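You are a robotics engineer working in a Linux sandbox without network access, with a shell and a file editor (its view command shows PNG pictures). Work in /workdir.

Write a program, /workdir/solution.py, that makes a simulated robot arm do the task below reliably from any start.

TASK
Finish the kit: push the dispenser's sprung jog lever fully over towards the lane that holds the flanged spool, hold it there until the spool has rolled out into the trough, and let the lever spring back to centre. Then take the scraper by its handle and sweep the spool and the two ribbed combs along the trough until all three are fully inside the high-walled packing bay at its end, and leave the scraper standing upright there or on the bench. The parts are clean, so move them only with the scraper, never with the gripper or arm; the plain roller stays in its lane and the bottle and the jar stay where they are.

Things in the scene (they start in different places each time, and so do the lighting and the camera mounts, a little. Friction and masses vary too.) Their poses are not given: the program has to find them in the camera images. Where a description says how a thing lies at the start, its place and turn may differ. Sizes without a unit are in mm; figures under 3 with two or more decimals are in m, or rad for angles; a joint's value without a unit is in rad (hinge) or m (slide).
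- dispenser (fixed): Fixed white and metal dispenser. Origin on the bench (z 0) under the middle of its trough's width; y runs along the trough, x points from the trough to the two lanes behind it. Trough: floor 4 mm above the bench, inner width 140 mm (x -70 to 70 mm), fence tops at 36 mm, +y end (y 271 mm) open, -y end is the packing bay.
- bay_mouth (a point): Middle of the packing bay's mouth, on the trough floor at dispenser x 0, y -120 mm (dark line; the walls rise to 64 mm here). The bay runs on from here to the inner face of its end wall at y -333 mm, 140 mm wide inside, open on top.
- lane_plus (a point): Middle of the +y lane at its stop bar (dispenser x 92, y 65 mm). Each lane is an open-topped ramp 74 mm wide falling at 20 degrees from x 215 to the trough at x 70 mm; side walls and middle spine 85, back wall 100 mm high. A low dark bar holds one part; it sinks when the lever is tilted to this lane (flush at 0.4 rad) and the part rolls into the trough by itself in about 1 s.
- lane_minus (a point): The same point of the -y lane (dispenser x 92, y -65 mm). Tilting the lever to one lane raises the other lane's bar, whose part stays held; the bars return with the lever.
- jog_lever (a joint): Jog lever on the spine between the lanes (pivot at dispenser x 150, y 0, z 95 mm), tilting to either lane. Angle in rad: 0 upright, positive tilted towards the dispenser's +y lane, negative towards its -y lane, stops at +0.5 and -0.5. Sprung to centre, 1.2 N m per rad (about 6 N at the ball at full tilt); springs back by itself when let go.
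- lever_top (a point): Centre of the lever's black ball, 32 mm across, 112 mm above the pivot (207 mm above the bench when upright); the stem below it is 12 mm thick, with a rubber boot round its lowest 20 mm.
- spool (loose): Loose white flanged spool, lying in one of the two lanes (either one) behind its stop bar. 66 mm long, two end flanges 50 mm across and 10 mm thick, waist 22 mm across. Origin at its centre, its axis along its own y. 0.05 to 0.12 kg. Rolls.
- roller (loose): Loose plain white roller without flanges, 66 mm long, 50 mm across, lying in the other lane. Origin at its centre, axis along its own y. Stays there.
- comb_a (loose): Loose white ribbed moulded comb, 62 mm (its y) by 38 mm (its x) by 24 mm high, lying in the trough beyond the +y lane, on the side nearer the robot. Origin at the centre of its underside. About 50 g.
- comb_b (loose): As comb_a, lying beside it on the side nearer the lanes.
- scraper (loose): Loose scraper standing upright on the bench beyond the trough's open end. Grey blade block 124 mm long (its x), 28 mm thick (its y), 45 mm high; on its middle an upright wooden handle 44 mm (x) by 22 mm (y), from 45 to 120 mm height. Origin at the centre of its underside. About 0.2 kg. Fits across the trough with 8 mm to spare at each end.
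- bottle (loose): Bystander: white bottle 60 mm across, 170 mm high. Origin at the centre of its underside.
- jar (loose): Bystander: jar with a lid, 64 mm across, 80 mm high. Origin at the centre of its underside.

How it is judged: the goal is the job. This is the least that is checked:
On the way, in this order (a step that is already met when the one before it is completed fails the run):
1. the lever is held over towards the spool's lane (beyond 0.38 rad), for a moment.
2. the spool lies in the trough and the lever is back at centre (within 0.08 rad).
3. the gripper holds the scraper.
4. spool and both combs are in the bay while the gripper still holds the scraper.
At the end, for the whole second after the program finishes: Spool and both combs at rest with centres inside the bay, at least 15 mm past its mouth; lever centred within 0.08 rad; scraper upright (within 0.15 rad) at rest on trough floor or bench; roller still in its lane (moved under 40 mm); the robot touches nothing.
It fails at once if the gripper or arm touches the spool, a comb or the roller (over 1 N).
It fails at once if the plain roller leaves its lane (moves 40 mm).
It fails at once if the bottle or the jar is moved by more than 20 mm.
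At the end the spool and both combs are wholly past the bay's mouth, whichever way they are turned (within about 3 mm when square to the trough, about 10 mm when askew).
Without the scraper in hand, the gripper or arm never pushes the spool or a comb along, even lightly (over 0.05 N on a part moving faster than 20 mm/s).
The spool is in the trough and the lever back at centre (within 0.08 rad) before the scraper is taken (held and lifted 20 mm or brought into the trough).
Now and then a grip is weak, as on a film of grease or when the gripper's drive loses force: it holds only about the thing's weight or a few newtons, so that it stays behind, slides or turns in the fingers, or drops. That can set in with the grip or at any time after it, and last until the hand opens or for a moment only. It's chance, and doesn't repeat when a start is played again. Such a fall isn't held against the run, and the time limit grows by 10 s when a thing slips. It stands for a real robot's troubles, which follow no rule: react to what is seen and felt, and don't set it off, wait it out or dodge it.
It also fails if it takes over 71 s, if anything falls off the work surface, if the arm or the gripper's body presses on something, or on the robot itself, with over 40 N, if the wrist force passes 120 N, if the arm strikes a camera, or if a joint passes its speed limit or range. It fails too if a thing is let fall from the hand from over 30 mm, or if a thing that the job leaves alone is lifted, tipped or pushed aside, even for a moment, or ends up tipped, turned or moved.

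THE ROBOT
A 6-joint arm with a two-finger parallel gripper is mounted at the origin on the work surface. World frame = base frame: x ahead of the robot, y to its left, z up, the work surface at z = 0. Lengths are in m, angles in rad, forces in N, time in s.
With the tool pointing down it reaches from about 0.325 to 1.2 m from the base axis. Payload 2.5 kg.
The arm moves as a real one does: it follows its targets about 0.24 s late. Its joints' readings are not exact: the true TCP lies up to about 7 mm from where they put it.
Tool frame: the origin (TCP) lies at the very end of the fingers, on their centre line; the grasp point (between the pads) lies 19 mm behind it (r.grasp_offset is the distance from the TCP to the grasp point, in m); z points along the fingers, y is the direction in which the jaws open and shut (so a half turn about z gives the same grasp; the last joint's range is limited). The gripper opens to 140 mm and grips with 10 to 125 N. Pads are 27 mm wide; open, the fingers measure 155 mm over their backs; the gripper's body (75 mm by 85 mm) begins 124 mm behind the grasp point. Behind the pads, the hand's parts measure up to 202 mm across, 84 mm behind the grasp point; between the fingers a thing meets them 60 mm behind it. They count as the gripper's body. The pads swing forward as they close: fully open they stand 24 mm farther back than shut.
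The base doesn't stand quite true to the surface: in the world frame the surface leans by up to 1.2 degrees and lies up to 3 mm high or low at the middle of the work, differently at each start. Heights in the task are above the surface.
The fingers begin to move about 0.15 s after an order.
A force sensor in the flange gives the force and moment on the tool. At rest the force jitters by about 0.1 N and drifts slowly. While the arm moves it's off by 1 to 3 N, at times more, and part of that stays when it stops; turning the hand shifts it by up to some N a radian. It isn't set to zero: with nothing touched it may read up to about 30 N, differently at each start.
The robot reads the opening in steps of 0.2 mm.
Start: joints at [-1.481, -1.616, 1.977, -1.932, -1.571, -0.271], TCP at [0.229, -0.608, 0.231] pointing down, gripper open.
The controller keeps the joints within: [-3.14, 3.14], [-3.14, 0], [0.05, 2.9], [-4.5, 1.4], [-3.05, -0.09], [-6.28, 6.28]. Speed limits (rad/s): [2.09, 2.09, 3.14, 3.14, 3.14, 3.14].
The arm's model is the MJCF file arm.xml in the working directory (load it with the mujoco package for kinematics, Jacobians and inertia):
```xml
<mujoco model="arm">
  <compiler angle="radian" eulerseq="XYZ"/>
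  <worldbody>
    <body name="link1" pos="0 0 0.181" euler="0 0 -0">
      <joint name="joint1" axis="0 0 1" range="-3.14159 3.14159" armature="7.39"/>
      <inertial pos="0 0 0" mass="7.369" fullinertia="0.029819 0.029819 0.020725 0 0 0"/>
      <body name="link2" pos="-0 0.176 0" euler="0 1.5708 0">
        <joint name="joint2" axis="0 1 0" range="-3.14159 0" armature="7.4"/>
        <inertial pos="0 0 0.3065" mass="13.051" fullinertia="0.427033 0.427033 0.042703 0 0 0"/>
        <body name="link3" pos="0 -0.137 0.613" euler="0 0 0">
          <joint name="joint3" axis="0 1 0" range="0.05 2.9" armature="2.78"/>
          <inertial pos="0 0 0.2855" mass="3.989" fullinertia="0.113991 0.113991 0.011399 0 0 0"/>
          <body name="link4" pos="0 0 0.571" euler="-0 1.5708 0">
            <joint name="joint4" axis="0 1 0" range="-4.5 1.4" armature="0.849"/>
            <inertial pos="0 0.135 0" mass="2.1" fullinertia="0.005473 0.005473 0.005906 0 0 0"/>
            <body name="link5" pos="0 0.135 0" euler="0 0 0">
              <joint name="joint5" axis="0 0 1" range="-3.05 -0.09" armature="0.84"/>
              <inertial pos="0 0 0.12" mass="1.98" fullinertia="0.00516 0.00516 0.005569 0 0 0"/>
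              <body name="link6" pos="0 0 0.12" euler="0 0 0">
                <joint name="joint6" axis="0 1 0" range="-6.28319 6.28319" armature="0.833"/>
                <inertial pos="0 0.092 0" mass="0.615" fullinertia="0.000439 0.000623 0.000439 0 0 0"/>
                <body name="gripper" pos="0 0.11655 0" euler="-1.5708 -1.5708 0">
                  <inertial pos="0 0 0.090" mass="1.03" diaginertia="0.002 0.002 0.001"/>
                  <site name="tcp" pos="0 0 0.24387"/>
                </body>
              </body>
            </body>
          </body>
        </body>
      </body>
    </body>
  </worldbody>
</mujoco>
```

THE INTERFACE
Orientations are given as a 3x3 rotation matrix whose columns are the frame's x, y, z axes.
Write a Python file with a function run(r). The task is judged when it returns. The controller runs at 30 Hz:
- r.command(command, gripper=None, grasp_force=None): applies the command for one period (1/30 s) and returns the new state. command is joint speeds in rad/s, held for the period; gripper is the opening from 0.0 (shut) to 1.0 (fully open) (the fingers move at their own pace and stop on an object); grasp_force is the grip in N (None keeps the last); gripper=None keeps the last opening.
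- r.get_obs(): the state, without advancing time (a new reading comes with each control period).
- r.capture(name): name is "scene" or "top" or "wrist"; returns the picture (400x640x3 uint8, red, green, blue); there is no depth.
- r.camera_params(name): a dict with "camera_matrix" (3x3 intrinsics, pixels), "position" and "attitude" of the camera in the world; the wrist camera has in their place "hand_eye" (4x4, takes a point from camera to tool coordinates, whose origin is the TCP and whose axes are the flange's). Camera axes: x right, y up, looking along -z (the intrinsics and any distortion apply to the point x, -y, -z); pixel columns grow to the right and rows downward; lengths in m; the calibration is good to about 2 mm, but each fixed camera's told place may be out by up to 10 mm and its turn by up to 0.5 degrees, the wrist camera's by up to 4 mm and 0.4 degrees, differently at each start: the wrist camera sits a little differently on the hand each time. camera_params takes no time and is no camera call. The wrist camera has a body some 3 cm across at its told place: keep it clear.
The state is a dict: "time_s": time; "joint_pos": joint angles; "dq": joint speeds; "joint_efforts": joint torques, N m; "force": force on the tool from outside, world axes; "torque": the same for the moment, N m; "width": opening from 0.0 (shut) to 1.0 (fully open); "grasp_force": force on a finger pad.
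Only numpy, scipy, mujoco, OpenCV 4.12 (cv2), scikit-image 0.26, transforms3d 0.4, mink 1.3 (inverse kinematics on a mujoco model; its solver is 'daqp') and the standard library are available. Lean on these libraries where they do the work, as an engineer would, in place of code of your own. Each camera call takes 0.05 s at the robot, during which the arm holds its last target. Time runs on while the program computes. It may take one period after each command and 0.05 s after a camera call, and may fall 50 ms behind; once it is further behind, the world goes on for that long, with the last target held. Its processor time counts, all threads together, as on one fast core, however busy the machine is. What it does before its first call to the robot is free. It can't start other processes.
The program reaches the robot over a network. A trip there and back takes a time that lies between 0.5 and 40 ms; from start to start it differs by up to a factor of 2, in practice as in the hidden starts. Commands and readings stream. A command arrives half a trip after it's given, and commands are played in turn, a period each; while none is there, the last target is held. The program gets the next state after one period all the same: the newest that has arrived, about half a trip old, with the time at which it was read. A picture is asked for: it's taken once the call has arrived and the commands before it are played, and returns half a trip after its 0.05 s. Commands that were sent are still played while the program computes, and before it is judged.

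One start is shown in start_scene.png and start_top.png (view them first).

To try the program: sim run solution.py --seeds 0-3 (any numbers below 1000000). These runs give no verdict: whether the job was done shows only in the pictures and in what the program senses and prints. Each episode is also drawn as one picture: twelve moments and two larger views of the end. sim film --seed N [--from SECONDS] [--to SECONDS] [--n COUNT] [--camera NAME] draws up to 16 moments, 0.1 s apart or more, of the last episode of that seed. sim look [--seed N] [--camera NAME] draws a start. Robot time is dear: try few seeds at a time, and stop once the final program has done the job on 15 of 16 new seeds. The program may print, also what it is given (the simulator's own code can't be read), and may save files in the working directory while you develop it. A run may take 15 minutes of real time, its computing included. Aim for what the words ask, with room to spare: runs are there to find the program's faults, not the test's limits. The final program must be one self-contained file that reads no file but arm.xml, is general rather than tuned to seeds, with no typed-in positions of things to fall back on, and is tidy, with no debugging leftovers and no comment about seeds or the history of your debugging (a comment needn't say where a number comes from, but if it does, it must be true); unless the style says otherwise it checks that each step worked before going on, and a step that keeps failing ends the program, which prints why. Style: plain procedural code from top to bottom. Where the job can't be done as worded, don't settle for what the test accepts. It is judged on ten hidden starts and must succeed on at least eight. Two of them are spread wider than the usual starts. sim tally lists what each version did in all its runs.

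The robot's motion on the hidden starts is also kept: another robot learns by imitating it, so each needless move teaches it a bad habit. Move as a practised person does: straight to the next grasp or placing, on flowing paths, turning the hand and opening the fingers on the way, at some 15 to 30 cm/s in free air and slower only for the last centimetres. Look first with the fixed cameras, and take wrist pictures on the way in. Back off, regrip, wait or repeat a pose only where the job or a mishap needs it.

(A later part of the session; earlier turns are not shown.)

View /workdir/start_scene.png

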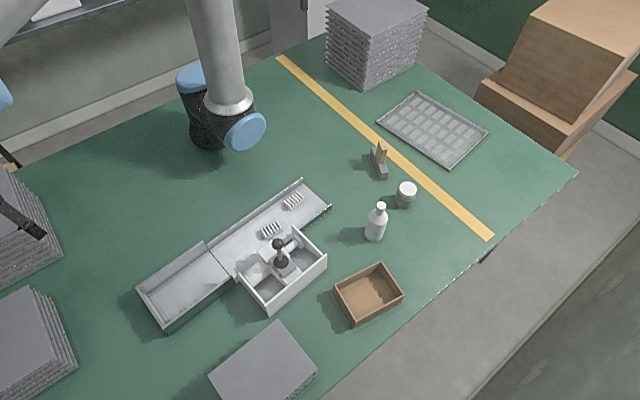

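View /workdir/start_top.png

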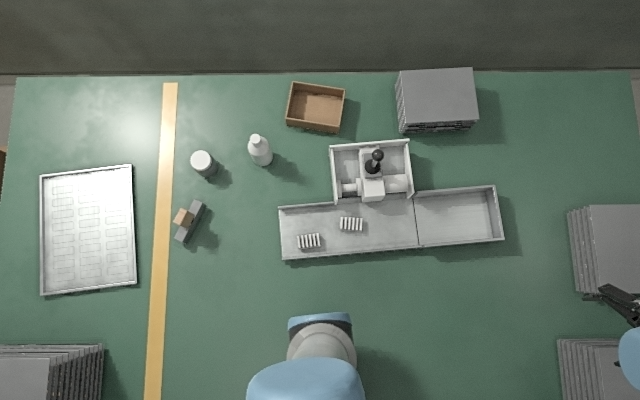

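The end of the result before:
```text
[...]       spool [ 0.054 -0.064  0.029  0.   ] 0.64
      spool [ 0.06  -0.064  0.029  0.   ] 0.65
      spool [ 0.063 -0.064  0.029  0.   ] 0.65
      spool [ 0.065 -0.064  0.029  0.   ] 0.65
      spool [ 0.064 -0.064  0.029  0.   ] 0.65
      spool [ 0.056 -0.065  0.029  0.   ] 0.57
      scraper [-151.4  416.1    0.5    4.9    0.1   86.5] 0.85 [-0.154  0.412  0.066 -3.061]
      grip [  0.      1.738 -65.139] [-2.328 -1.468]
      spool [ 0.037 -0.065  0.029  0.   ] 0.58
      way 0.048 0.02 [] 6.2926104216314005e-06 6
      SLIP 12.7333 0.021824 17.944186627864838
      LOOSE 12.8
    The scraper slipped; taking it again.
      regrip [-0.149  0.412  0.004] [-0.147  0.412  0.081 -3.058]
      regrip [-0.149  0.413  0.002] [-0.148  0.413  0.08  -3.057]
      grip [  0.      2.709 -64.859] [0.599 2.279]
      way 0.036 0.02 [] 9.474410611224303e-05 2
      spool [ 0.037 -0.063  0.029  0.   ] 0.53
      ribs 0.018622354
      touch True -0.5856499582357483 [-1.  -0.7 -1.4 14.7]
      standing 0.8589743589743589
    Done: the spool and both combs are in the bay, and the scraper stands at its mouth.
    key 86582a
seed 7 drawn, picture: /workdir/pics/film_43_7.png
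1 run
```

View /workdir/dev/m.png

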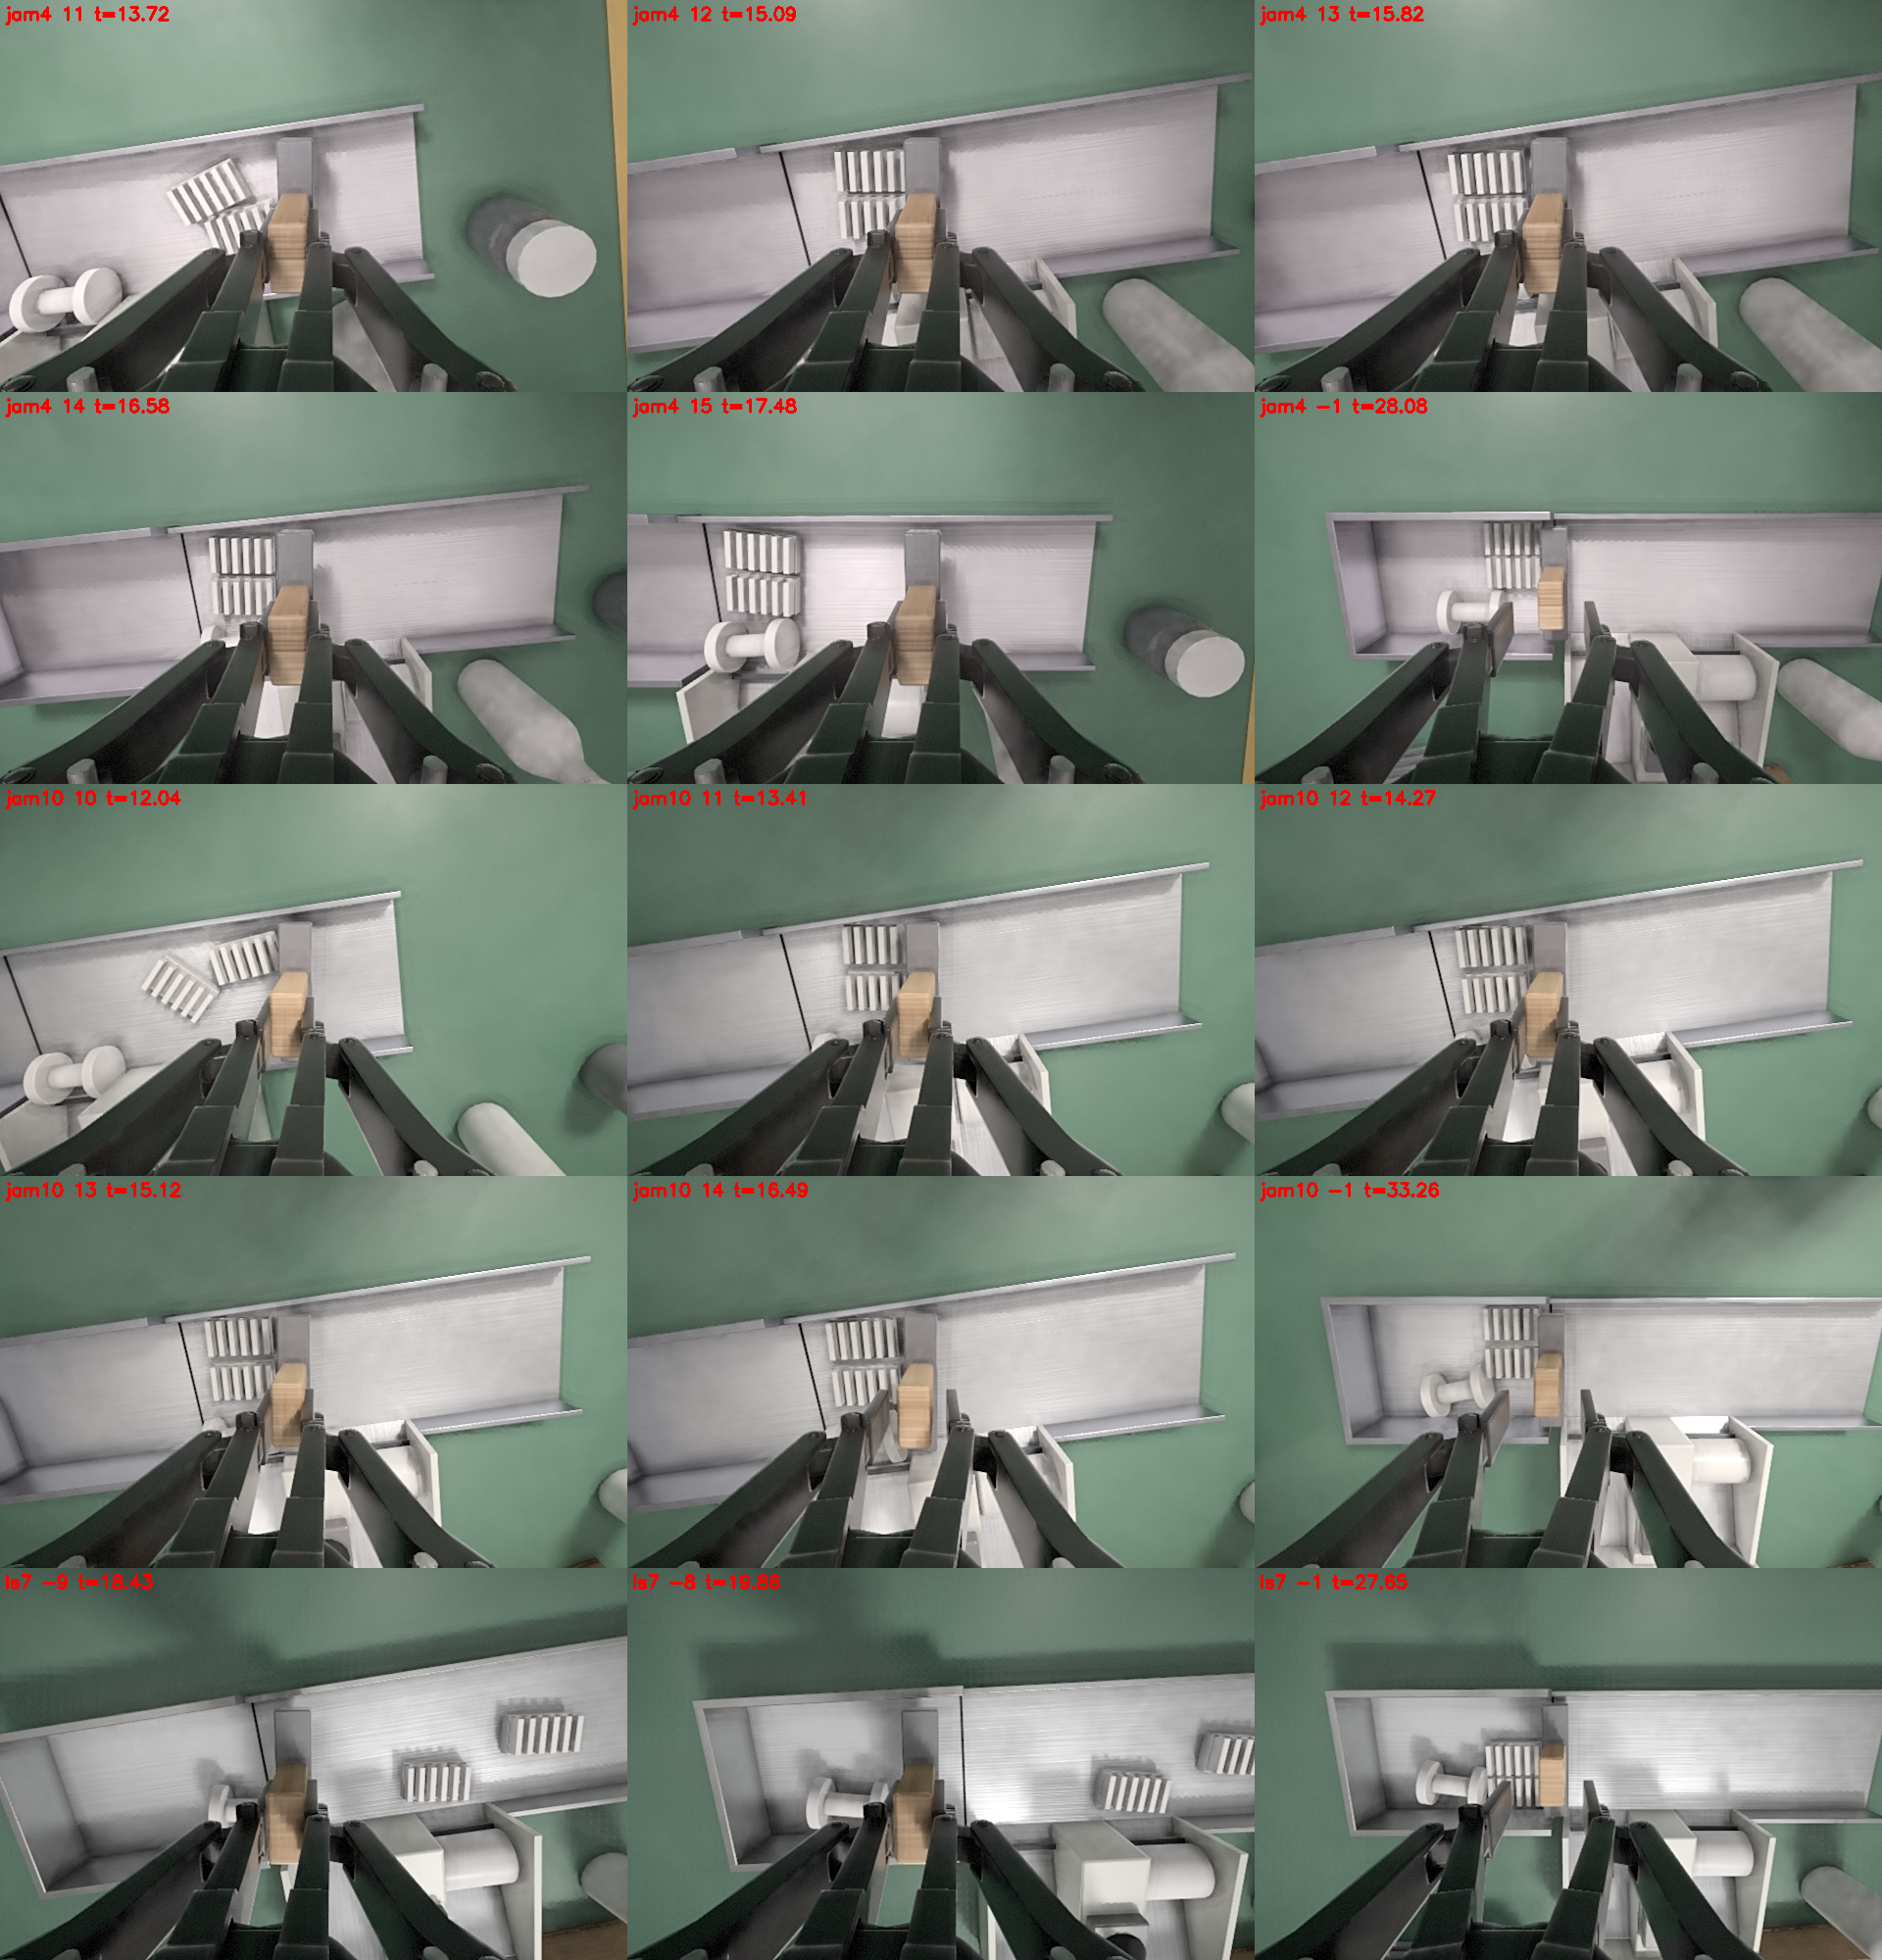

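```bash
cd /workdir; cat -n dev/main.py | sed -n 1,560p
```

```bash
cd /workdir; cat -n dev/main.py | sed -n 561,1100p
```

```text
     1	"""Release the spool with the jog lever, then sweep it and both combs into the bay with the scraper.
     2	
     3	Things are found by laying models of their edges on the pictures. Poses and paths are given in the
     4	dispenser's frame, whose place in the world is refined with the wrist pictures. Units: m, rad, N, s.
     5	"""
     6	import itertools
     7	from collections import namedtuple
     8	from types import SimpleNamespace
     9	
    10	import cv2
    11	import mink
    12	import mujoco
    13	import numpy as np
    14	from numpy.linalg import inv, norm
    15	from scipy.interpolate import BSpline
    16	from scipy.signal import lfilter
    17	from scipy.spatial.transform import Rotation
    18	
    19	# ---------------------------------------------------------------- the things
    20	
    21	# Boxes are given by their low and high corners.
    22	DISPENSER_BOXES = np.array([
    23	    [(-70, -334, 0), (70, 273, 4)],         # floor
    24	    [(-76, -120, 0), (-70.5, 271, 36)],     # near fence
    25	    [(70.5, 109, 0), (76, 271, 36)],        # far fence
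    26	    [(-78, -341, 0), (-70, -120, 64)],      # bay walls
    27	    [(70, -341, 0), (78, -120, 64)],
    28	    [(-78, -341, 0), (78, -334, 64)],
    29	    [(70, 102, 0), (215, 108.5, 85)],       # lane walls
    30	    [(70, -108.5, 0), (215, -102, 85)],
    31	    [(70, -28, 0), (215, 28, 85)],          # spine
    32	    [(215, -110, 0), (222, 110, 100)],      # back wall
    33	]) / 1000
    34	SCRAPER_BOXES = np.array([
    35	    [(-62, -14, 0), (62, 14, 45)],          # blade
    36	    [(-22, -11, 45), (22, 11, 120)],        # handle
    37	]) / 1000
    38	FLOOR = 0.004
    39	LANE_Y = 0.065
    40	SPOOL_RADIUS, WAIST_RADIUS, SPOOL_HALF_LENGTH = 0.025, 0.011, 0.033
    41	ROLLING_DECELERATION = 0.025
    42	OPEN_END_Y, MOUTH_Y = 0.273, -0.120
    43	LEVER_PIVOT = np.array([0.150, 0, 0.095])
    44	LEVER_LENGTH, LEVER_STOP, BALL_RADIUS = 0.112, 0.5, 0.016
    45	BLADE_HALF = SCRAPER_BOXES[0, 1, :2]
    46	HANDLE_THICKNESS, HANDLE_TOP = 0.022, 0.120
    47	HANDLE_ENDS = np.array([(0.022, 0, 0.045), (-0.022, 0, HANDLE_TOP)])    # of its outline in a wrist picture
    48	BYSTANDER_RADIUS, JAR_HEIGHT, BOTTLE_HEIGHT = 0.032, 0.080, 0.170
    49	
    50	# ---------------------------------------------------------------- the way the job is done
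    51	
    52	PERIOD = 1 / 30
    53	LAG = 0.11                  # the arm follows like two first-order lags of this time constant
    54	FULL_OPENING, READY_OPENING, REGRIP_OPENING = 0.140, 0.052, 0.042
    55	FINGER_THICKNESS = 0.0075
    56	FAST, SWEEP_SPEED, ACCELERATION = 0.28, 0.12, 0.7
    57	TURN_LENGTH = 0.17          # a radian of turning counts as this much path
    58	FACING = -np.pi             # hand yaw with the jaws along the trough and the camera facing the lanes
    59	GRIP_FORCE = 60
    60	GRIP_HEIGHT = 0.064         # fingertips above the scraper's underside
    61	BLOCKED_FORCE = 9
    62	# Heights of the scraper's underside above the bench.
    63	OVER_FLOOR, OVER_BENCH, OVER_COMBS, OVER_FENCE, OVER_SPOOL = 0.007, 0.026, 0.036, 0.048, 0.062
    64	SLANT = -0.15               # the blade's lane-side end leads, which steers the parts away from the lanes
    65	LANE_SIDE_X = 0.022         # a spool beyond this could be squeezed into a lane's mouth by the combs
    66	SPOOL_GOAL_Y = MOUTH_Y - 0.115
    67	START_Y = OPEN_END_Y + 0.005
    68	FINISH_Y = MOUTH_Y - 0.003  # the blade's front is then 17 mm inside the bay
    69	
    70	View = namedtuple("View", "image slopes matrix pose blind")
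    71	Shape = namedtuple("Shape", "boxes points tangents")
    72	FLIP = np.diag([1.0, -1, -1, 1])
    73	
    74	
    75	class StepFailed(Exception):
    76	    """A step of the job could not be done."""
    77	
    78	
    79	class Slipped(Exception):
    80	    """The scraper has moved in the fingers, or the grip has gone slack."""
    81	
    82	
    83	class Blocked(Exception):
    84	    """The scraper has met resistance."""
    85	
    86	
    87	# ---------------------------------------------------------------- geometry
    88	
    89	def twist(six):
    90	    """4x4 transform from a translation and a rotation vector."""
    91	    pose = np.eye(4)
    92	    pose[:3, :3] = Rotation.from_rotvec(six[3:]).as_matrix()
    93	    pose[:3, 3] = six[:3]
    94	    return pose
    95	
    96	
    97	def untwist(pose):
    98	    return np.r_[pose[:3, 3], Rotation.from_matrix(pose[:3, :3]).as_rotvec()]
    99	
   100	
   101	def frame(position=(0, 0, 0), yaw=0.0):
   102	    return twist(np.r_[position, 0, 0, yaw])
   103	
   104	
   105	def apply(pose, points):
   106	    points = np.asarray(points, float)
   107	    return cv2.transform(points.reshape(1, -1, 3), pose[:3]).reshape(points.shape)
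   108	
   109	
   110	def lattice(*axes):
   111	    return np.stack(np.meshgrid(*axes, indexing="ij"), -1)
   112	
   113	
   114	def placed(points, places):
   115	    """A copy of the points for each row (x, y, z, yaw) of places."""
   116	    turned = (points[:, 0] + 1j * points[:, 1]) * np.exp(1j * places[:, 3:])
   117	    return np.stack(np.broadcast_arrays(turned.real, turned.imag, points[:, 2]), -1) + places[:, None, :3]
   118	
   119	
   120	def edge_shape(boxes, spacing, tops_only):
   121	    """Points and tangents along the edges of the boxes."""
   122	    points, tangents = [], []
   123	    for low, high in boxes:
   124	        corners = lattice(*zip(low, high)).reshape(-1, 3)
   125	        for a, b in itertools.combinations(corners, 2):
   126	            count = int(norm(b - a) / spacing)
   127	            if np.count_nonzero(b - a) == 1 and count and (a[2] == high[2] or not tops_only):
   128	                points.extend(a + np.outer((np.arange(count) + 0.5) / count, b - a))
   129	                tangents.extend([(b - a) / norm(b - a)] * count)
   130	    return Shape(boxes, np.array(points), np.array(tangents))
   131	
   132	
   133	def hidden(points, eye, boxes):
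   134	    """Which points have one of the boxes between them and the eye."""
   135	    rays = (eye - points)[:, None] + 1e-12
   136	    a = (boxes[:, 0] + 2e-4 - points[:, None]) / rays
   137	    b = (boxes[:, 1] - 2e-4 - points[:, None]) / rays
   138	    return (np.minimum(a, b).max(2).clip(0) < np.maximum(a, b).min(2)).any(1)
   139	
   140	
   141	DISPENSER = edge_shape(DISPENSER_BOXES, 0.012, tops_only=True)
   142	SCRAPER = edge_shape(SCRAPER_BOXES, 0.004, tops_only=False)
   143	WALL_TOPS = edge_shape(DISPENSER_BOXES[1:], 0.0059, tops_only=True).points
   144	
   145	
   146	# ---------------------------------------------------------------- pictures
   147	
   148	def make_view(image, params, pose):
   149	    """A picture with its camera's pose, turned to z ahead and y down, and an empty mask of blind pixels."""
   150	    image = image.astype(np.float32)
   151	    grey = np.log(20 + cv2.GaussianBlur(cv2.cvtColor(image, cv2.COLOR_RGB2GRAY), (0, 0), 0.7))
   152	    slopes = cv2.merge([cv2.Sobel(grey, -1, *order, scale=0.25) for order in ((1, 0), (0, 1))])
   153	    return View(image, slopes, np.array(params["camera_matrix"]), pose @ FLIP, np.zeros(grey.shape, np.uint8))
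   154	
   155	
   156	def project(view, points):
   157	    rays = apply(view.matrix @ inv(view.pose)[:3], points)
   158	    return rays[..., :2] / rays[..., 2:]
   159	
   160	
   161	def sample(image, pixels):
   162	    """Values of the image at a 2-D array of pixel places; zero outside it."""
   163	    return cv2.remap(image, pixels.astype(np.float32), None, cv2.INTER_LINEAR)
   164	
   165	
   166	def mask_hand(view, tool, opening):
   167	    """Mark the fingers and their links in a wrist picture as blind."""
   168	    half = opening / 2
   169	    pad = [(0.011, half, 0), (0.011, half + 0.008, 0), (0.013, half + 0.016, -0.065), (0.011, half, -0.065)]
   170	    links = [(0.014, half, -0.07), (0.010, half + 0.034, -0.07),
   171	             (0.012, half / 3 + 0.06, -0.16), (0.018, 0.008, -0.16)]
   172	    for side, outline in itertools.product((-1, 1), (pad, links)):
   173	        front = np.array(outline) * (1, side, 1)
   174	        pixels = project(view, apply(tool, np.vstack([front, front * (-1, 1, 1)])))
   175	        hull = cv2.convexHull(pixels.astype(np.int32))
   176	        cv2.fillConvexPoly(view.blind, hull, 1)
   177	        cv2.polylines(view.blind, [hull], True, 1, 10)
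   178	    view.slopes[view.blind > 0] = 0
   179	
   180	
   181	def tints(view):
   182	    """Maps (0 to 1) of how colourless and how wood-coloured each pixel is."""
   183	    red, green, blue = cv2.split(cv2.GaussianBlur(view.image, (0, 0), 0.7))
   184	    level = (red + green + blue) / 3 + 10
   185	    plain = 1 - np.maximum(np.abs(green - red), np.abs(red - blue) / 2) / level / 0.2
   186	    wood = np.minimum((red - green) / 0.1, (red - blue) / 0.25) / level
   187	    return plain.clip(0, 1), wood.clip(0, 1)
   188	
   189	
   190	def edge_profiles(view, shape, pose, reach):
   191	    """Edge strength across each visible edge point, in half-pixel steps, and how a pose change moves that point."""
   192	    pixels = project(view, apply(pose, shape.points))
   193	    seen = (((pixels > 6) & (pixels < np.array(view.blind.shape[::-1]) - 7)).all(1)
   194	            & (sample(view.blind, pixels[None])[0] == 0)
   195	            & ~hidden(shape.points, apply(inv(pose), view.pose[:3, 3]), shape.boxes))
   196	    if not seen.any():
   197	        return np.zeros((0, 4 * reach + 1)), np.zeros((0, 6))
   198	    points, pixels = shape.points[seen], pixels[seen]
   199	    along = project(view, apply(pose, points + 0.001 * shape.tangents[seen])) - pixels
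   200	    along /= norm(along, axis=1, keepdims=True)
   201	    across = along[:, ::-1] * (1, -1)
   202	    moves = [project(view, apply(pose @ twist(1e-5 * unit), points)) - pixels for unit in np.eye(6)]
   203	    jacobian = (moves * across).sum(2).T / 1e-5
   204	    line = pixels[:, None] + np.arange(-reach - 1, reach + 1.1, 0.5)[:, None] * across[:, None]
   205	    colour = sum(sample(view.image, line + k * along[:, None]) for k in (-1.5, 0, 1.5)) / 3
   206	    step = (colour[:, 4:] - colour[:, :-4]) / (20 + cv2.blur(colour, (15, 1))[:, 2:-2])
   207	    contrast = np.abs(step.mean(2)) + 3 * step.std(2)
   208	    return contrast / (contrast + 0.15), jacobian
   209	
   210	
   211	def fit_edges(views, shape, guess, spread, search_axes=(0, 1, 5)):
   212	    """Pose that lays the shape's edges on the pictures' edges, the share that agree, and the pose's covariance.
   213	
   214	    spread says how far off the guess may be, as a translation and a rotation in the shape's frame.
   215	    Three of those six axes are searched on a grid, then all six are refined by least squares."""
   216	    def profiles(pose, reach):
   217	        return map(np.vstack, zip(*(edge_profiles(view, shape, pose, reach) for view in views)))
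   218	
   219	    spread, axes, reach = np.array(spread), list(search_axes), 24
   220	    strength, jacobian = profiles(guess, reach)
   221	    if len(strength) < 20:
   222	        return guess, 0.0, np.diag(spread ** 2)
   223	    trials = lattice(*[np.linspace(-1, 1, n) for n in (15, 15, 9)]).reshape(-1, 3)
   224	    shifts = np.einsum("pa,ta->pt", jacobian[:, axes] * spread[axes], trials)
   225	    columns = (2 * (shifts + reach) + 0.5).clip(0, 4 * reach).astype(int)
   226	    scores = np.take_along_axis(cv2.blur(strength, (3, 1)), columns, 1).mean(0)
   227	    change = np.zeros(6)
   228	    change[axes] = trials[np.argmax(scores - 0.01 * (trials ** 2).sum(1))] * spread[axes]
   229	
   230	    reach, prior = 5, 4 / spread ** 2
   231	    offsets = np.arange(-reach, reach + 0.1, 0.5)[1:-1]
   232	    for tolerances in ((2.5, 2.0, 1.5), (1.2, 0.9, 0.7)):
   233	        strength, jacobian = profiles(guess @ twist(change), reach)
   234	        left, middle, right = strength[:, :-2], strength[:, 1:-1], strength[:, 2:]
   235	        peaks = middle * ((middle > left) & (middle >= right))
   236	        places = offsets + (0.25 * (right - left) / (2 * middle - left - right).clip(1e-6)).clip(-0.25, 0.25)
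   237	        for tolerance in tolerances:
   238	            votes = peaks * np.exp(-0.5 * (places / tolerance) ** 2)
   239	            best = np.arange(len(votes)), votes.argmax(1)
   240	            weighted = jacobian.T * votes[best] ** 2
   241	            covariance = inv(weighted @ jacobian + np.diag(prior))
   242	            step = covariance @ (weighted @ places[best] - prior * change)
   243	            change += step
   244	            places -= (jacobian @ step)[:, None]
   245	    agreeing = ((peaks > 0.3) & (np.abs(places) < 1)).any(1)
   246	    return guess @ twist(change), agreeing.sum() / max(len(agreeing), 20), covariance
   247	
   248	
   249	def outline_scores(view, points, tangents, places):
   250	    """For each place (x, y, z, yaw) and outline point, how clearly (0 to 1) an edge runs along the outline."""
   251	    pixels = project(view, placed(points, places))
   252	    du, dv = (project(view, placed(points + 0.001 * tangents, places)) - pixels).T
   253	    su, sv = sample(view.slopes, pixels).T
   254	    contrast = ((np.abs(su * dv - sv * du) - np.abs(su * du + sv * dv)) / np.hypot(du, dv)).clip(0).T
   255	    return contrast / (contrast + 0.08)
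   256	
   257	
   258	def best_spool(view, xs, ys, z, yaws):
   259	    """The place (x, y, z, yaw) that looks most like the spool, and its score.
   260	
   261	    Short strokes of four points are tested for edges. These must show along the sides of the waist and the rims
   262	    of the flanges and, from close by, not on top of the waist, where a comb would have its ribs."""
   263	    waist, rim = np.linspace(-0.016, 0.016, 4), (-1.0, -0.6, 0.6, 1.0)
   264	    strokes = [(WAIST_RADIUS, turn, y, 1) for turn in (-np.pi / 2, np.pi / 2) for y in waist]
   265	    strokes += [(SPOOL_RADIUS, turn, y, 0) for y in (-0.023, 0.023, -0.033, 0.033) for turn in rim]
   266	    strokes += [(WAIST_RADIUS, 30 * y, y / 3, lengthwise) for lengthwise in (0, 1) for y in waist]
   267	    radius, turn, y, lengthwise = np.transpose(strokes)
   268	    found = []
   269	    for yaw in yaws:
   270	        eye = apply(inv(frame((np.mean(xs), np.mean(ys), z), yaw)), view.pose[:3, 3])
   271	        angle = np.arctan2(eye[0], eye[2]) + turn
   272	        points = np.c_[radius * np.sin(angle), y, radius * np.cos(angle)]
   273	        tangents = np.where(lengthwise[:, None], (0, 1, 0), np.c_[np.cos(angle), 0 * y, -np.sin(angle)])
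   274	        places = lattice(xs, ys, [z], [yaw]).reshape(-1, 4)
   275	        edges = outline_scores(view, points, tangents, places).reshape(len(places), 8, 4).mean(2)
   276	        scores = np.average(np.sqrt(edges[:, :6]), 1, (2, 2, 2, 2, 1, 1)) ** 2
   277	        if norm(eye) < 0.7:
   278	            scores *= 1 - edges[:, 6:].max(1) ** 2
   279	        found.append((places[scores.argmax()], scores.max()))
< truncated lines 280-290 >
..."""
   291	    height = FLOOR + SPOOL_RADIUS
   292	    (x, y, _, yaw), _ = best_spool(view, np.arange(-0.045, 0.068, 0.003), y + np.arange(-y_range, y_range, 0.003),
   293	                                   height, np.arange(-yaw_range, yaw_range + 0.01, 0.2))
   294	    nearby = np.linspace(-0.003, 0.003, 7)
   295	    place, score = best_spool(view, x + nearby, y + nearby, height, yaw + np.array([-0.08, 0, 0.08]))
   296	    print('  spool', place, round(score, 2))#DBG
   297	    return place if score > 0.31 else None
   298	
   299	
   300	# ---------------------------------------------------------------- the fixed cameras
   301	
   302	def fixed_view(r, name):
   303	    params = r.camera_params(name)
   304	    pose = frame(params["position"])
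   305	    pose[:3, :3] = params["attitude"]
   306	    return make_view(r.capture(name), params, pose)
   307	
   308	
   309	def find_dispenser(views):
   310	    """The dispenser's pose in the world, and the views with their cameras placed in its frame."""
   311	    cell, half = 0.0125, 31
   312	    bench = lattice(np.arange(-0.1, 1.3, cell), np.arange(-0.9, 0.9, cell), [0.05])[:, :, 0]
   313	    plan = sample(tints(views[0])[0], project(views[0], bench))
   314	    span = np.arange(-half, half + 1) * cell
   315	    patch = lattice(span, span, [0])[:, :, 0]
   316	    matches = []
   317	    for yaw in np.radians(np.arange(-60, 61, 3)):
   318	        x, y, _ = np.moveaxis(apply(frame(yaw=-yaw), patch), 2, 0)
   319	        trough = (np.abs(x) < 0.076) & (y > -0.339) & (y < 0.271)
   320	        lanes = (x > 0) & (x < 0.221) & (np.abs(y) < 0.11)
   321	        body = (trough | lanes).astype(np.float32)
   322	        rim = cv2.dilate(body, np.ones((5, 5))) - body
   323	        match = cv2.matchTemplate(plan, body / body.sum() - rim / rim.sum(), cv2.TM_CCORR)
   324	        _, score, _, (j, i) = cv2.minMaxLoc(match)
   325	        matches.append((score, *bench[i + half, j + half, :2], yaw))
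   326	    _, x, y, yaw = max(matches)
   327	    guess, poses = frame((x, y, 0), yaw), []
   328	    for view in views:
   329	        guess, _, _ = fit_edges([view], DISPENSER, guess, (0.025, 0.025, 0.003, 0.005, 0.005, 0.05))
   330	        guess, agreement, _ = fit_edges([view], DISPENSER, guess, (0.008, 0.008, 0.006, 0.02, 0.02, 0.015))
   331	        if agreement < 0.5:
   332	            raise StepFailed("the dispenser was not found in the fixed cameras' pictures")
   333	        poses.append(guess)
   334	    return poses[0], [view._replace(pose=inv(pose) @ view.pose) for view, pose in zip(views, poses)]
   335	
   336	
   337	def find_scraper(views, area):
   338	    """Pose of the upright scraper among the given bench points: a wooden handle over a grey blade."""
   339	    maps = [tints(view) for view in views]
   340	    woody = sum(sample(wood, project(view, area + (0, 0, z)))
   341	                for view, (_, wood) in zip(views, maps) for z in (0.085, 0.115))
   342	    woody = cv2.morphologyEx(woody, cv2.MORPH_TOPHAT, np.ones((13, 13)))
   343	    spots = []
   344	    for _ in range(12):
   345	        near = np.flatnonzero(np.abs(area - area.reshape(-1, 3)[woody.argmax()]).max(2) < 0.028)
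   346	        spots.extend(area.reshape(-1, 3)[near[np.argsort(-woody.flat[near])[:20]]])
   347	        woody.flat[near] = 0
   348	    yaws = np.radians(np.arange(0, 180, 10))
   349	    places = np.c_[np.repeat(spots, len(yaws), 0), np.tile(yaws, len(spots))]
   350	    handle = placed(lattice([-0.014, 0, 0.014], [0], [0.085, 0.115]).reshape(-1, 3), places)
   351	    blade = placed(lattice([-0.054, -0.042, 0.042, 0.054], [0], [0.043]).reshape(-1, 3), places)
   352	    scores = sum(sample(wood, project(view, handle)).mean(1) + sample(plain, project(view, blade)).mean(1)
   353	                 for view, (plain, wood) in zip(views, maps))
   354	    fits = []
   355	    for _ in range(4):
   356	        place = places[scores.argmax()]
   357	        pose, agreement, _ = fit_edges(views, SCRAPER, frame(place[:3], place[3]),
   358	                                       (0.012, 0.012, 0.005, 0.01, 0.01, 0.25))
   359	        fits.append((agreement + scores.max() / 4, agreement, pose))
   360	        scores[(norm(places[:, :2] - place[:2], axis=1) < 0.03) & (np.abs(np.sin(places[:, 3] - place[3])) < 0.4)] = 0
   361	    _, agreement, pose = max(fits, key=lambda fit: fit[0])
   362	    if agreement < 0.45:
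   363	        raise StepFailed("no upright scraper was found in the fixed cameras' pictures")
   364	    return pose
   365	
   366	
   367	def find_bystanders(views, scraper):
   368	    """Rows (x, y, height) for the bottle and the jar: colourless discs that both cameras see above the bench."""
   369	    cell = 0.005
   370	    bench = lattice(np.arange(-0.35, 0.55, cell), np.arange(-0.1, 0.8, cell), [0.075])[:, :, 0]
   371	    plains = [tints(view)[0] for view in views]
   372	
   373	    def solid(points):
   374	        return np.min([sample(plain, project(view, points)) for view, plain in zip(views, plains)], 0)
   375	
   376	    span = np.arange(-12, 13) * cell
   377	    radius = norm(lattice(span, span), axis=2)
   378	    disc, ring = radius < 0.028, (radius > 0.042) & (radius < 0.06)
   379	    scores = cv2.filter2D(solid(bench), -1, disc / disc.sum() - ring / ring.sum(), borderType=cv2.BORDER_REPLICATE)
   380	    scores[norm(bench[..., :2] - scraper[:2, 3], axis=2) < 0.04] = 0
   381	    for low, high in DISPENSER_BOXES[:, :, :2]:
   382	        scores[((bench[..., :2] > low - 0.03) & (bench[..., :2] < high + 0.03)).all(2)] = 0
   383	    found = []
   384	    while len(found) < 2 or scores.max() > 0.62:
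   385	        spot = bench.reshape(-1, 3)[scores.argmax()]
   386	        tall = solid([[(*spot[:2], 0.15)]]).item() > 0.6
   387	        found.append((*spot[:2], BOTTLE_HEIGHT if tall else JAR_HEIGHT))
   388	        scores[norm(bench - spot, axis=2) < 0.06] = 0
   389	    return np.array(found)
   390	
   391	
   392	# ---------------------------------------------------------------- the arm
   393	# A hand pose is (x, y, z, yaw) of the fingertips, pointing down. A waypoint adds a speed to it.
   394	
   395	def start_arm(r, dispenser):
   396	    """Everything that is known about the arm and about where the dispenser stands."""
   397	    model = mujoco.MjModel.from_xml_path("arm.xml")
   398	    state = r.get_obs()
   399	    speed_limit = mink.VelocityLimit(model, {f"joint{n}": 1.6 if n < 3 else 2.5 for n in range(1, 7)})
   400	    doubt = [0.008, 0.008, 0.006, 0.01, 0.01, 0.008] + [0.002] * 3 + [0.004] * 3
   401	    arm = SimpleNamespace(
   402	        r=r, state=state, opening=FULL_OPENING,
   403	        target=mink.Configuration(model, state["joint_pos"]), reading=mink.Configuration(model),
   404	        task=mink.FrameTask("tcp", "site", position_cost=1.0, orientation_cost=0.3),
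   405	        limits=[mink.ConfigurationLimit(model), speed_limit],
   406	        dispenser=dispenser, hand_eye=np.array(r.camera_params("wrist")["hand_eye"]),
   407	        covariance=np.diag(doubt) ** 2,
   408	        work_frame=frame(dispenser[:3, 3], untwist(dispenser)[5]), velocity=np.zeros(4),
   409	        scraper_offset=None, handle_rows=None, gripped_at=None)
   410	    arm.pose = hand_pose(arm)
   411	    return arm
   412	
   413	
   414	def tool_in_world(arm, joints):
   415	    arm.reading.update(joints)
   416	    return arm.reading.get_transform_frame_to_world("tcp", "site").as_matrix()
   417	
   418	
   419	def hand_pose(arm):
   420	    """Where the hand is now; arm.pose is where it has been told to be."""
   421	    tool = inv(arm.work_frame) @ tool_in_world(arm, arm.state["joint_pos"])
   422	    return np.r_[tool[:3, 3], nearest(np.arctan2(tool[1, 0], tool[0, 0]), FACING, 2 * np.pi)]
   423	
   424	
   425	def nearest(angle, to, period):
   426	    return angle + period * round((to - angle) / period)
   427	
   428	
   429	def force(arm):
   430	    return arm.state["force"] @ arm.work_frame[:3, :3]
   431	
   432	
   433	def jaw_gap(arm):
   434	    return arm.state["width"] * FULL_OPENING
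   435	
   436	
   437	def step(arm, pose):
   438	    """Send the hand to the pose in one period. A new estimate of the dispenser is eased in."""
   439	    arm.work_frame = arm.work_frame @ twist(0.15 * untwist(inv(arm.work_frame) @ arm.dispenser))
   440	    arm.task.set_target(mink.SE3.from_matrix(arm.work_frame @ frame(pose[:3], pose[3]) @ FLIP))
   441	    speeds = mink.solve_ik(arm.target, [arm.task], PERIOD, "daqp", damping=1e-6, limits=arm.limits)
   442	    arm.target.integrate_inplace(speeds, PERIOD)
   443	    arm.pose, arm.velocity = pose, (pose - arm.pose) / PERIOD
   444	    arm.state = arm.r.command(speeds, gripper=arm.opening / FULL_OPENING, grasp_force=GRIP_FORCE)
   445	
   446	
   447	def wait(arm, seconds, until=lambda: False):
   448	    for _ in range(round(seconds / PERIOD)):
   449	        if until():
   450	            break
   451	        step(arm, arm.pose)
   452	
   453	
   454	def arrive(arm, tolerance=0.002):
   455	    wait(arm, 0.8, lambda: distances([hand_pose(arm), arm.pose])[-1] < tolerance)
   456	
   457	
   458	def distances(poses):
   459	    """Path length up to each pose."""
   460	    moves = np.diff(poses, axis=0)
   461	    return np.r_[0, np.cumsum(np.maximum(norm(moves[:, :3], axis=1), TURN_LENGTH * np.abs(moves[:, 3])) + 1e-9)]
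   462	
   463	
   464	def plan(arm, *waypoints):
   465	    """One hand pose per period on a smooth path that continues the present motion, rounds the waypoints,
   466	    slows for bends and stops on the last waypoint."""
   467	    first = np.array(waypoints[0])
   468	    control = [(*arm.pose, first[4]), *waypoints]
   469	    speed = distances([np.zeros(4), arm.velocity])[-1]
   470	    if speed > 0.03:
   471	        lead = min(0.12, 0.4 * norm(first[:3] - arm.pose[:3]) / speed)
   472	        control.insert(1, (*(arm.pose + lead * arm.velocity), first[4]))
   473	    degree = min(2, len(control) - 1)
   474	    knots = np.r_[[0] * degree, np.linspace(0, 1, len(control) - degree + 1), [1] * degree]
   475	    curve = BSpline(knots, np.array(control), degree)(np.linspace(0, 1, 25 * len(control)))
   476	    length = distances(curve)
   477	    heading = np.gradient(curve[:, :3], length, axis=0)
   478	    bend = norm(np.gradient(heading, length, axis=0), axis=1).clip(1e-3, 1e3)
   479	    squared = np.r_[np.minimum(curve[:, 4] ** 2, ACCELERATION / bend)[:-1], 0]
   480	    braking = 2 * ACCELERATION * length
   481	    squared = np.minimum.accumulate((squared + braking)[::-1])[::-1] - braking
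   482	    done = [0.0]
   483	    while done[-1] < length[-1]:
   484	        allowed = max(np.interp(done[-1] + speed * PERIOD / 2, length, squared), 1e-4) ** 0.5
   485	        speed = min(speed + ACCELERATION * PERIOD, allowed)
   486	        done.append(done[-1] + speed * PERIOD)
   487	    return np.transpose([np.interp(done[1:], length, column) for column in curve.T[:4]])
   488	
   489	
   490	def lagged(path):
   491	    """The poses that the hand really passes through when it is sent along the path."""
   492	    keep = np.exp(-PERIOD / LAG)
   493	    return path[0] + lfilter([(1 - keep) ** 2], [1, -2 * keep, keep ** 2], path - path[0], axis=0)
   494	
   495	
   496	def follow(arm, path, until=lambda: False):
   497	    """Move along the path, breaking off without slowing when `until` says so. Returns what is left of it."""
   498	    while len(path) and not until():
   499	        step(arm, path[0])
   500	        path = path[1:]
   501	    return path
   502	
   503	
   504	def halt(arm, recoil=0.0):
   505	    """Pull the target, which runs ahead, back to the hand, and further back by `recoil` seconds of travel."""
   506	    for pose in np.linspace(arm.pose, hand_pose(arm) - recoil * arm.velocity, 3)[1:]:
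   507	        step(arm, pose)
   508	    step(arm, arm.pose)
   509	
   510	
   511	def touch_down(arm, way, depth, speed=0.016):
   512	    """Follow the waypoints, then sink slowly by at most `depth` until something is felt. Returns whether it was."""
   513	    x, y, z, yaw = way[-1][:4] if way else arm.pose
   514	    path = plan(arm, *way, (x, y, z - 0.001, yaw, speed), (x, y, z - depth, yaw, speed))
   515	    path = follow(arm, np.vstack([path] + [path[-1]] * 6), lambda: hand_pose(arm)[2] < z + 0.003)
   516	    felt = []
   517	
   518	    def touching():
   519	        felt.append(force(arm)[2])
   520	        return len(felt) > 4 and felt[-1] - np.median(felt) > 3
   521	
   522	    touched = len(follow(arm, path, touching)) > 0
   523	    print('  touch', touched, (hand_pose(arm)[2] + arm.scraper_offset[2]) * 1000, np.round(felt[-4:], 1))#DBG
   524	    halt(arm)
   525	    return touched
   526	
   527	
   528	def look(arm):
   529	    """Take a wrist picture and use the dispenser in it to refine its pose and the camera's mount (Kalman update)."""
   530	    before = arm.r.get_obs()
   531	    image = arm.r.capture("wrist")
   532	    arm.state = after = arm.r.get_obs()
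   533	    share = min(0.056 / max(after["time_s"] - before["time_s"], 1e-3), 1)
   534	    tool = tool_in_world(arm, after["joint_pos"] + share * (before["joint_pos"] - after["joint_pos"]))
   535	    camera = inv(arm.dispenser) @ tool @ arm.hand_eye
   536	    view = make_view(image, arm.r.camera_params("wrist"), camera)
   537	    mask_hand(view, inv(arm.dispenser) @ tool, jaw_gap(arm))
   538	
   539	    turn = camera[:3, :3]
   540	    mount_effect = np.block([[turn, np.cross(camera[:3, 3], turn.T).T], [np.zeros((3, 3)), turn]])
   541	    effect = np.c_[np.eye(6), -mount_effect]
   542	    expected = effect @ arm.covariance @ effect.T + np.diag([0.001] * 3 + [0.002] * 3) ** 2
   543	    spread = 2.5 * np.sqrt(np.diag(expected))
   544	    guess = np.eye(4)
   545	    if spread[2] > 0.007:
   546	        # From a wrong height the fit settles on the wrong side of the thin walls, so try several.
   547	        rough = [fit_edges([view], DISPENSER, frame((0, 0, z)), spread) for z in np.arange(-spread[2], spread[2], 0.005)]
   548	        guess = max(rough, key=lambda fit: fit[1])[0]
   549	    seen, agreement, noise = fit_edges([view], DISPENSER, guess, spread)
   550	    noise += np.diag([0.04] * 3 + [0.08] * 3) ** 2 * max(0.75 - agreement, 0) ** 2
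   551	    print(f"t={after['time_s']:.2f} look {agreement:.2f}", (untwist(seen)*1000).round(1), 'hand', (hand_pose(arm)*1000).round())#DBG
   552	    if agreement > 0.45:
   553	        gain = arm.covariance @ effect.T @ inv(expected + 2 * noise)
   554	        change = gain @ untwist(seen)
   555	        arm.dispenser = arm.dispenser @ twist(change[:6])
   556	        arm.hand_eye = arm.hand_eye @ twist(change[6:])
   557	        arm.covariance -= gain @ effect @ arm.covariance
   558	    return view._replace(pose=inv(arm.dispenser) @ tool @ arm.hand_eye @ FLIP)
   559	
   560
```

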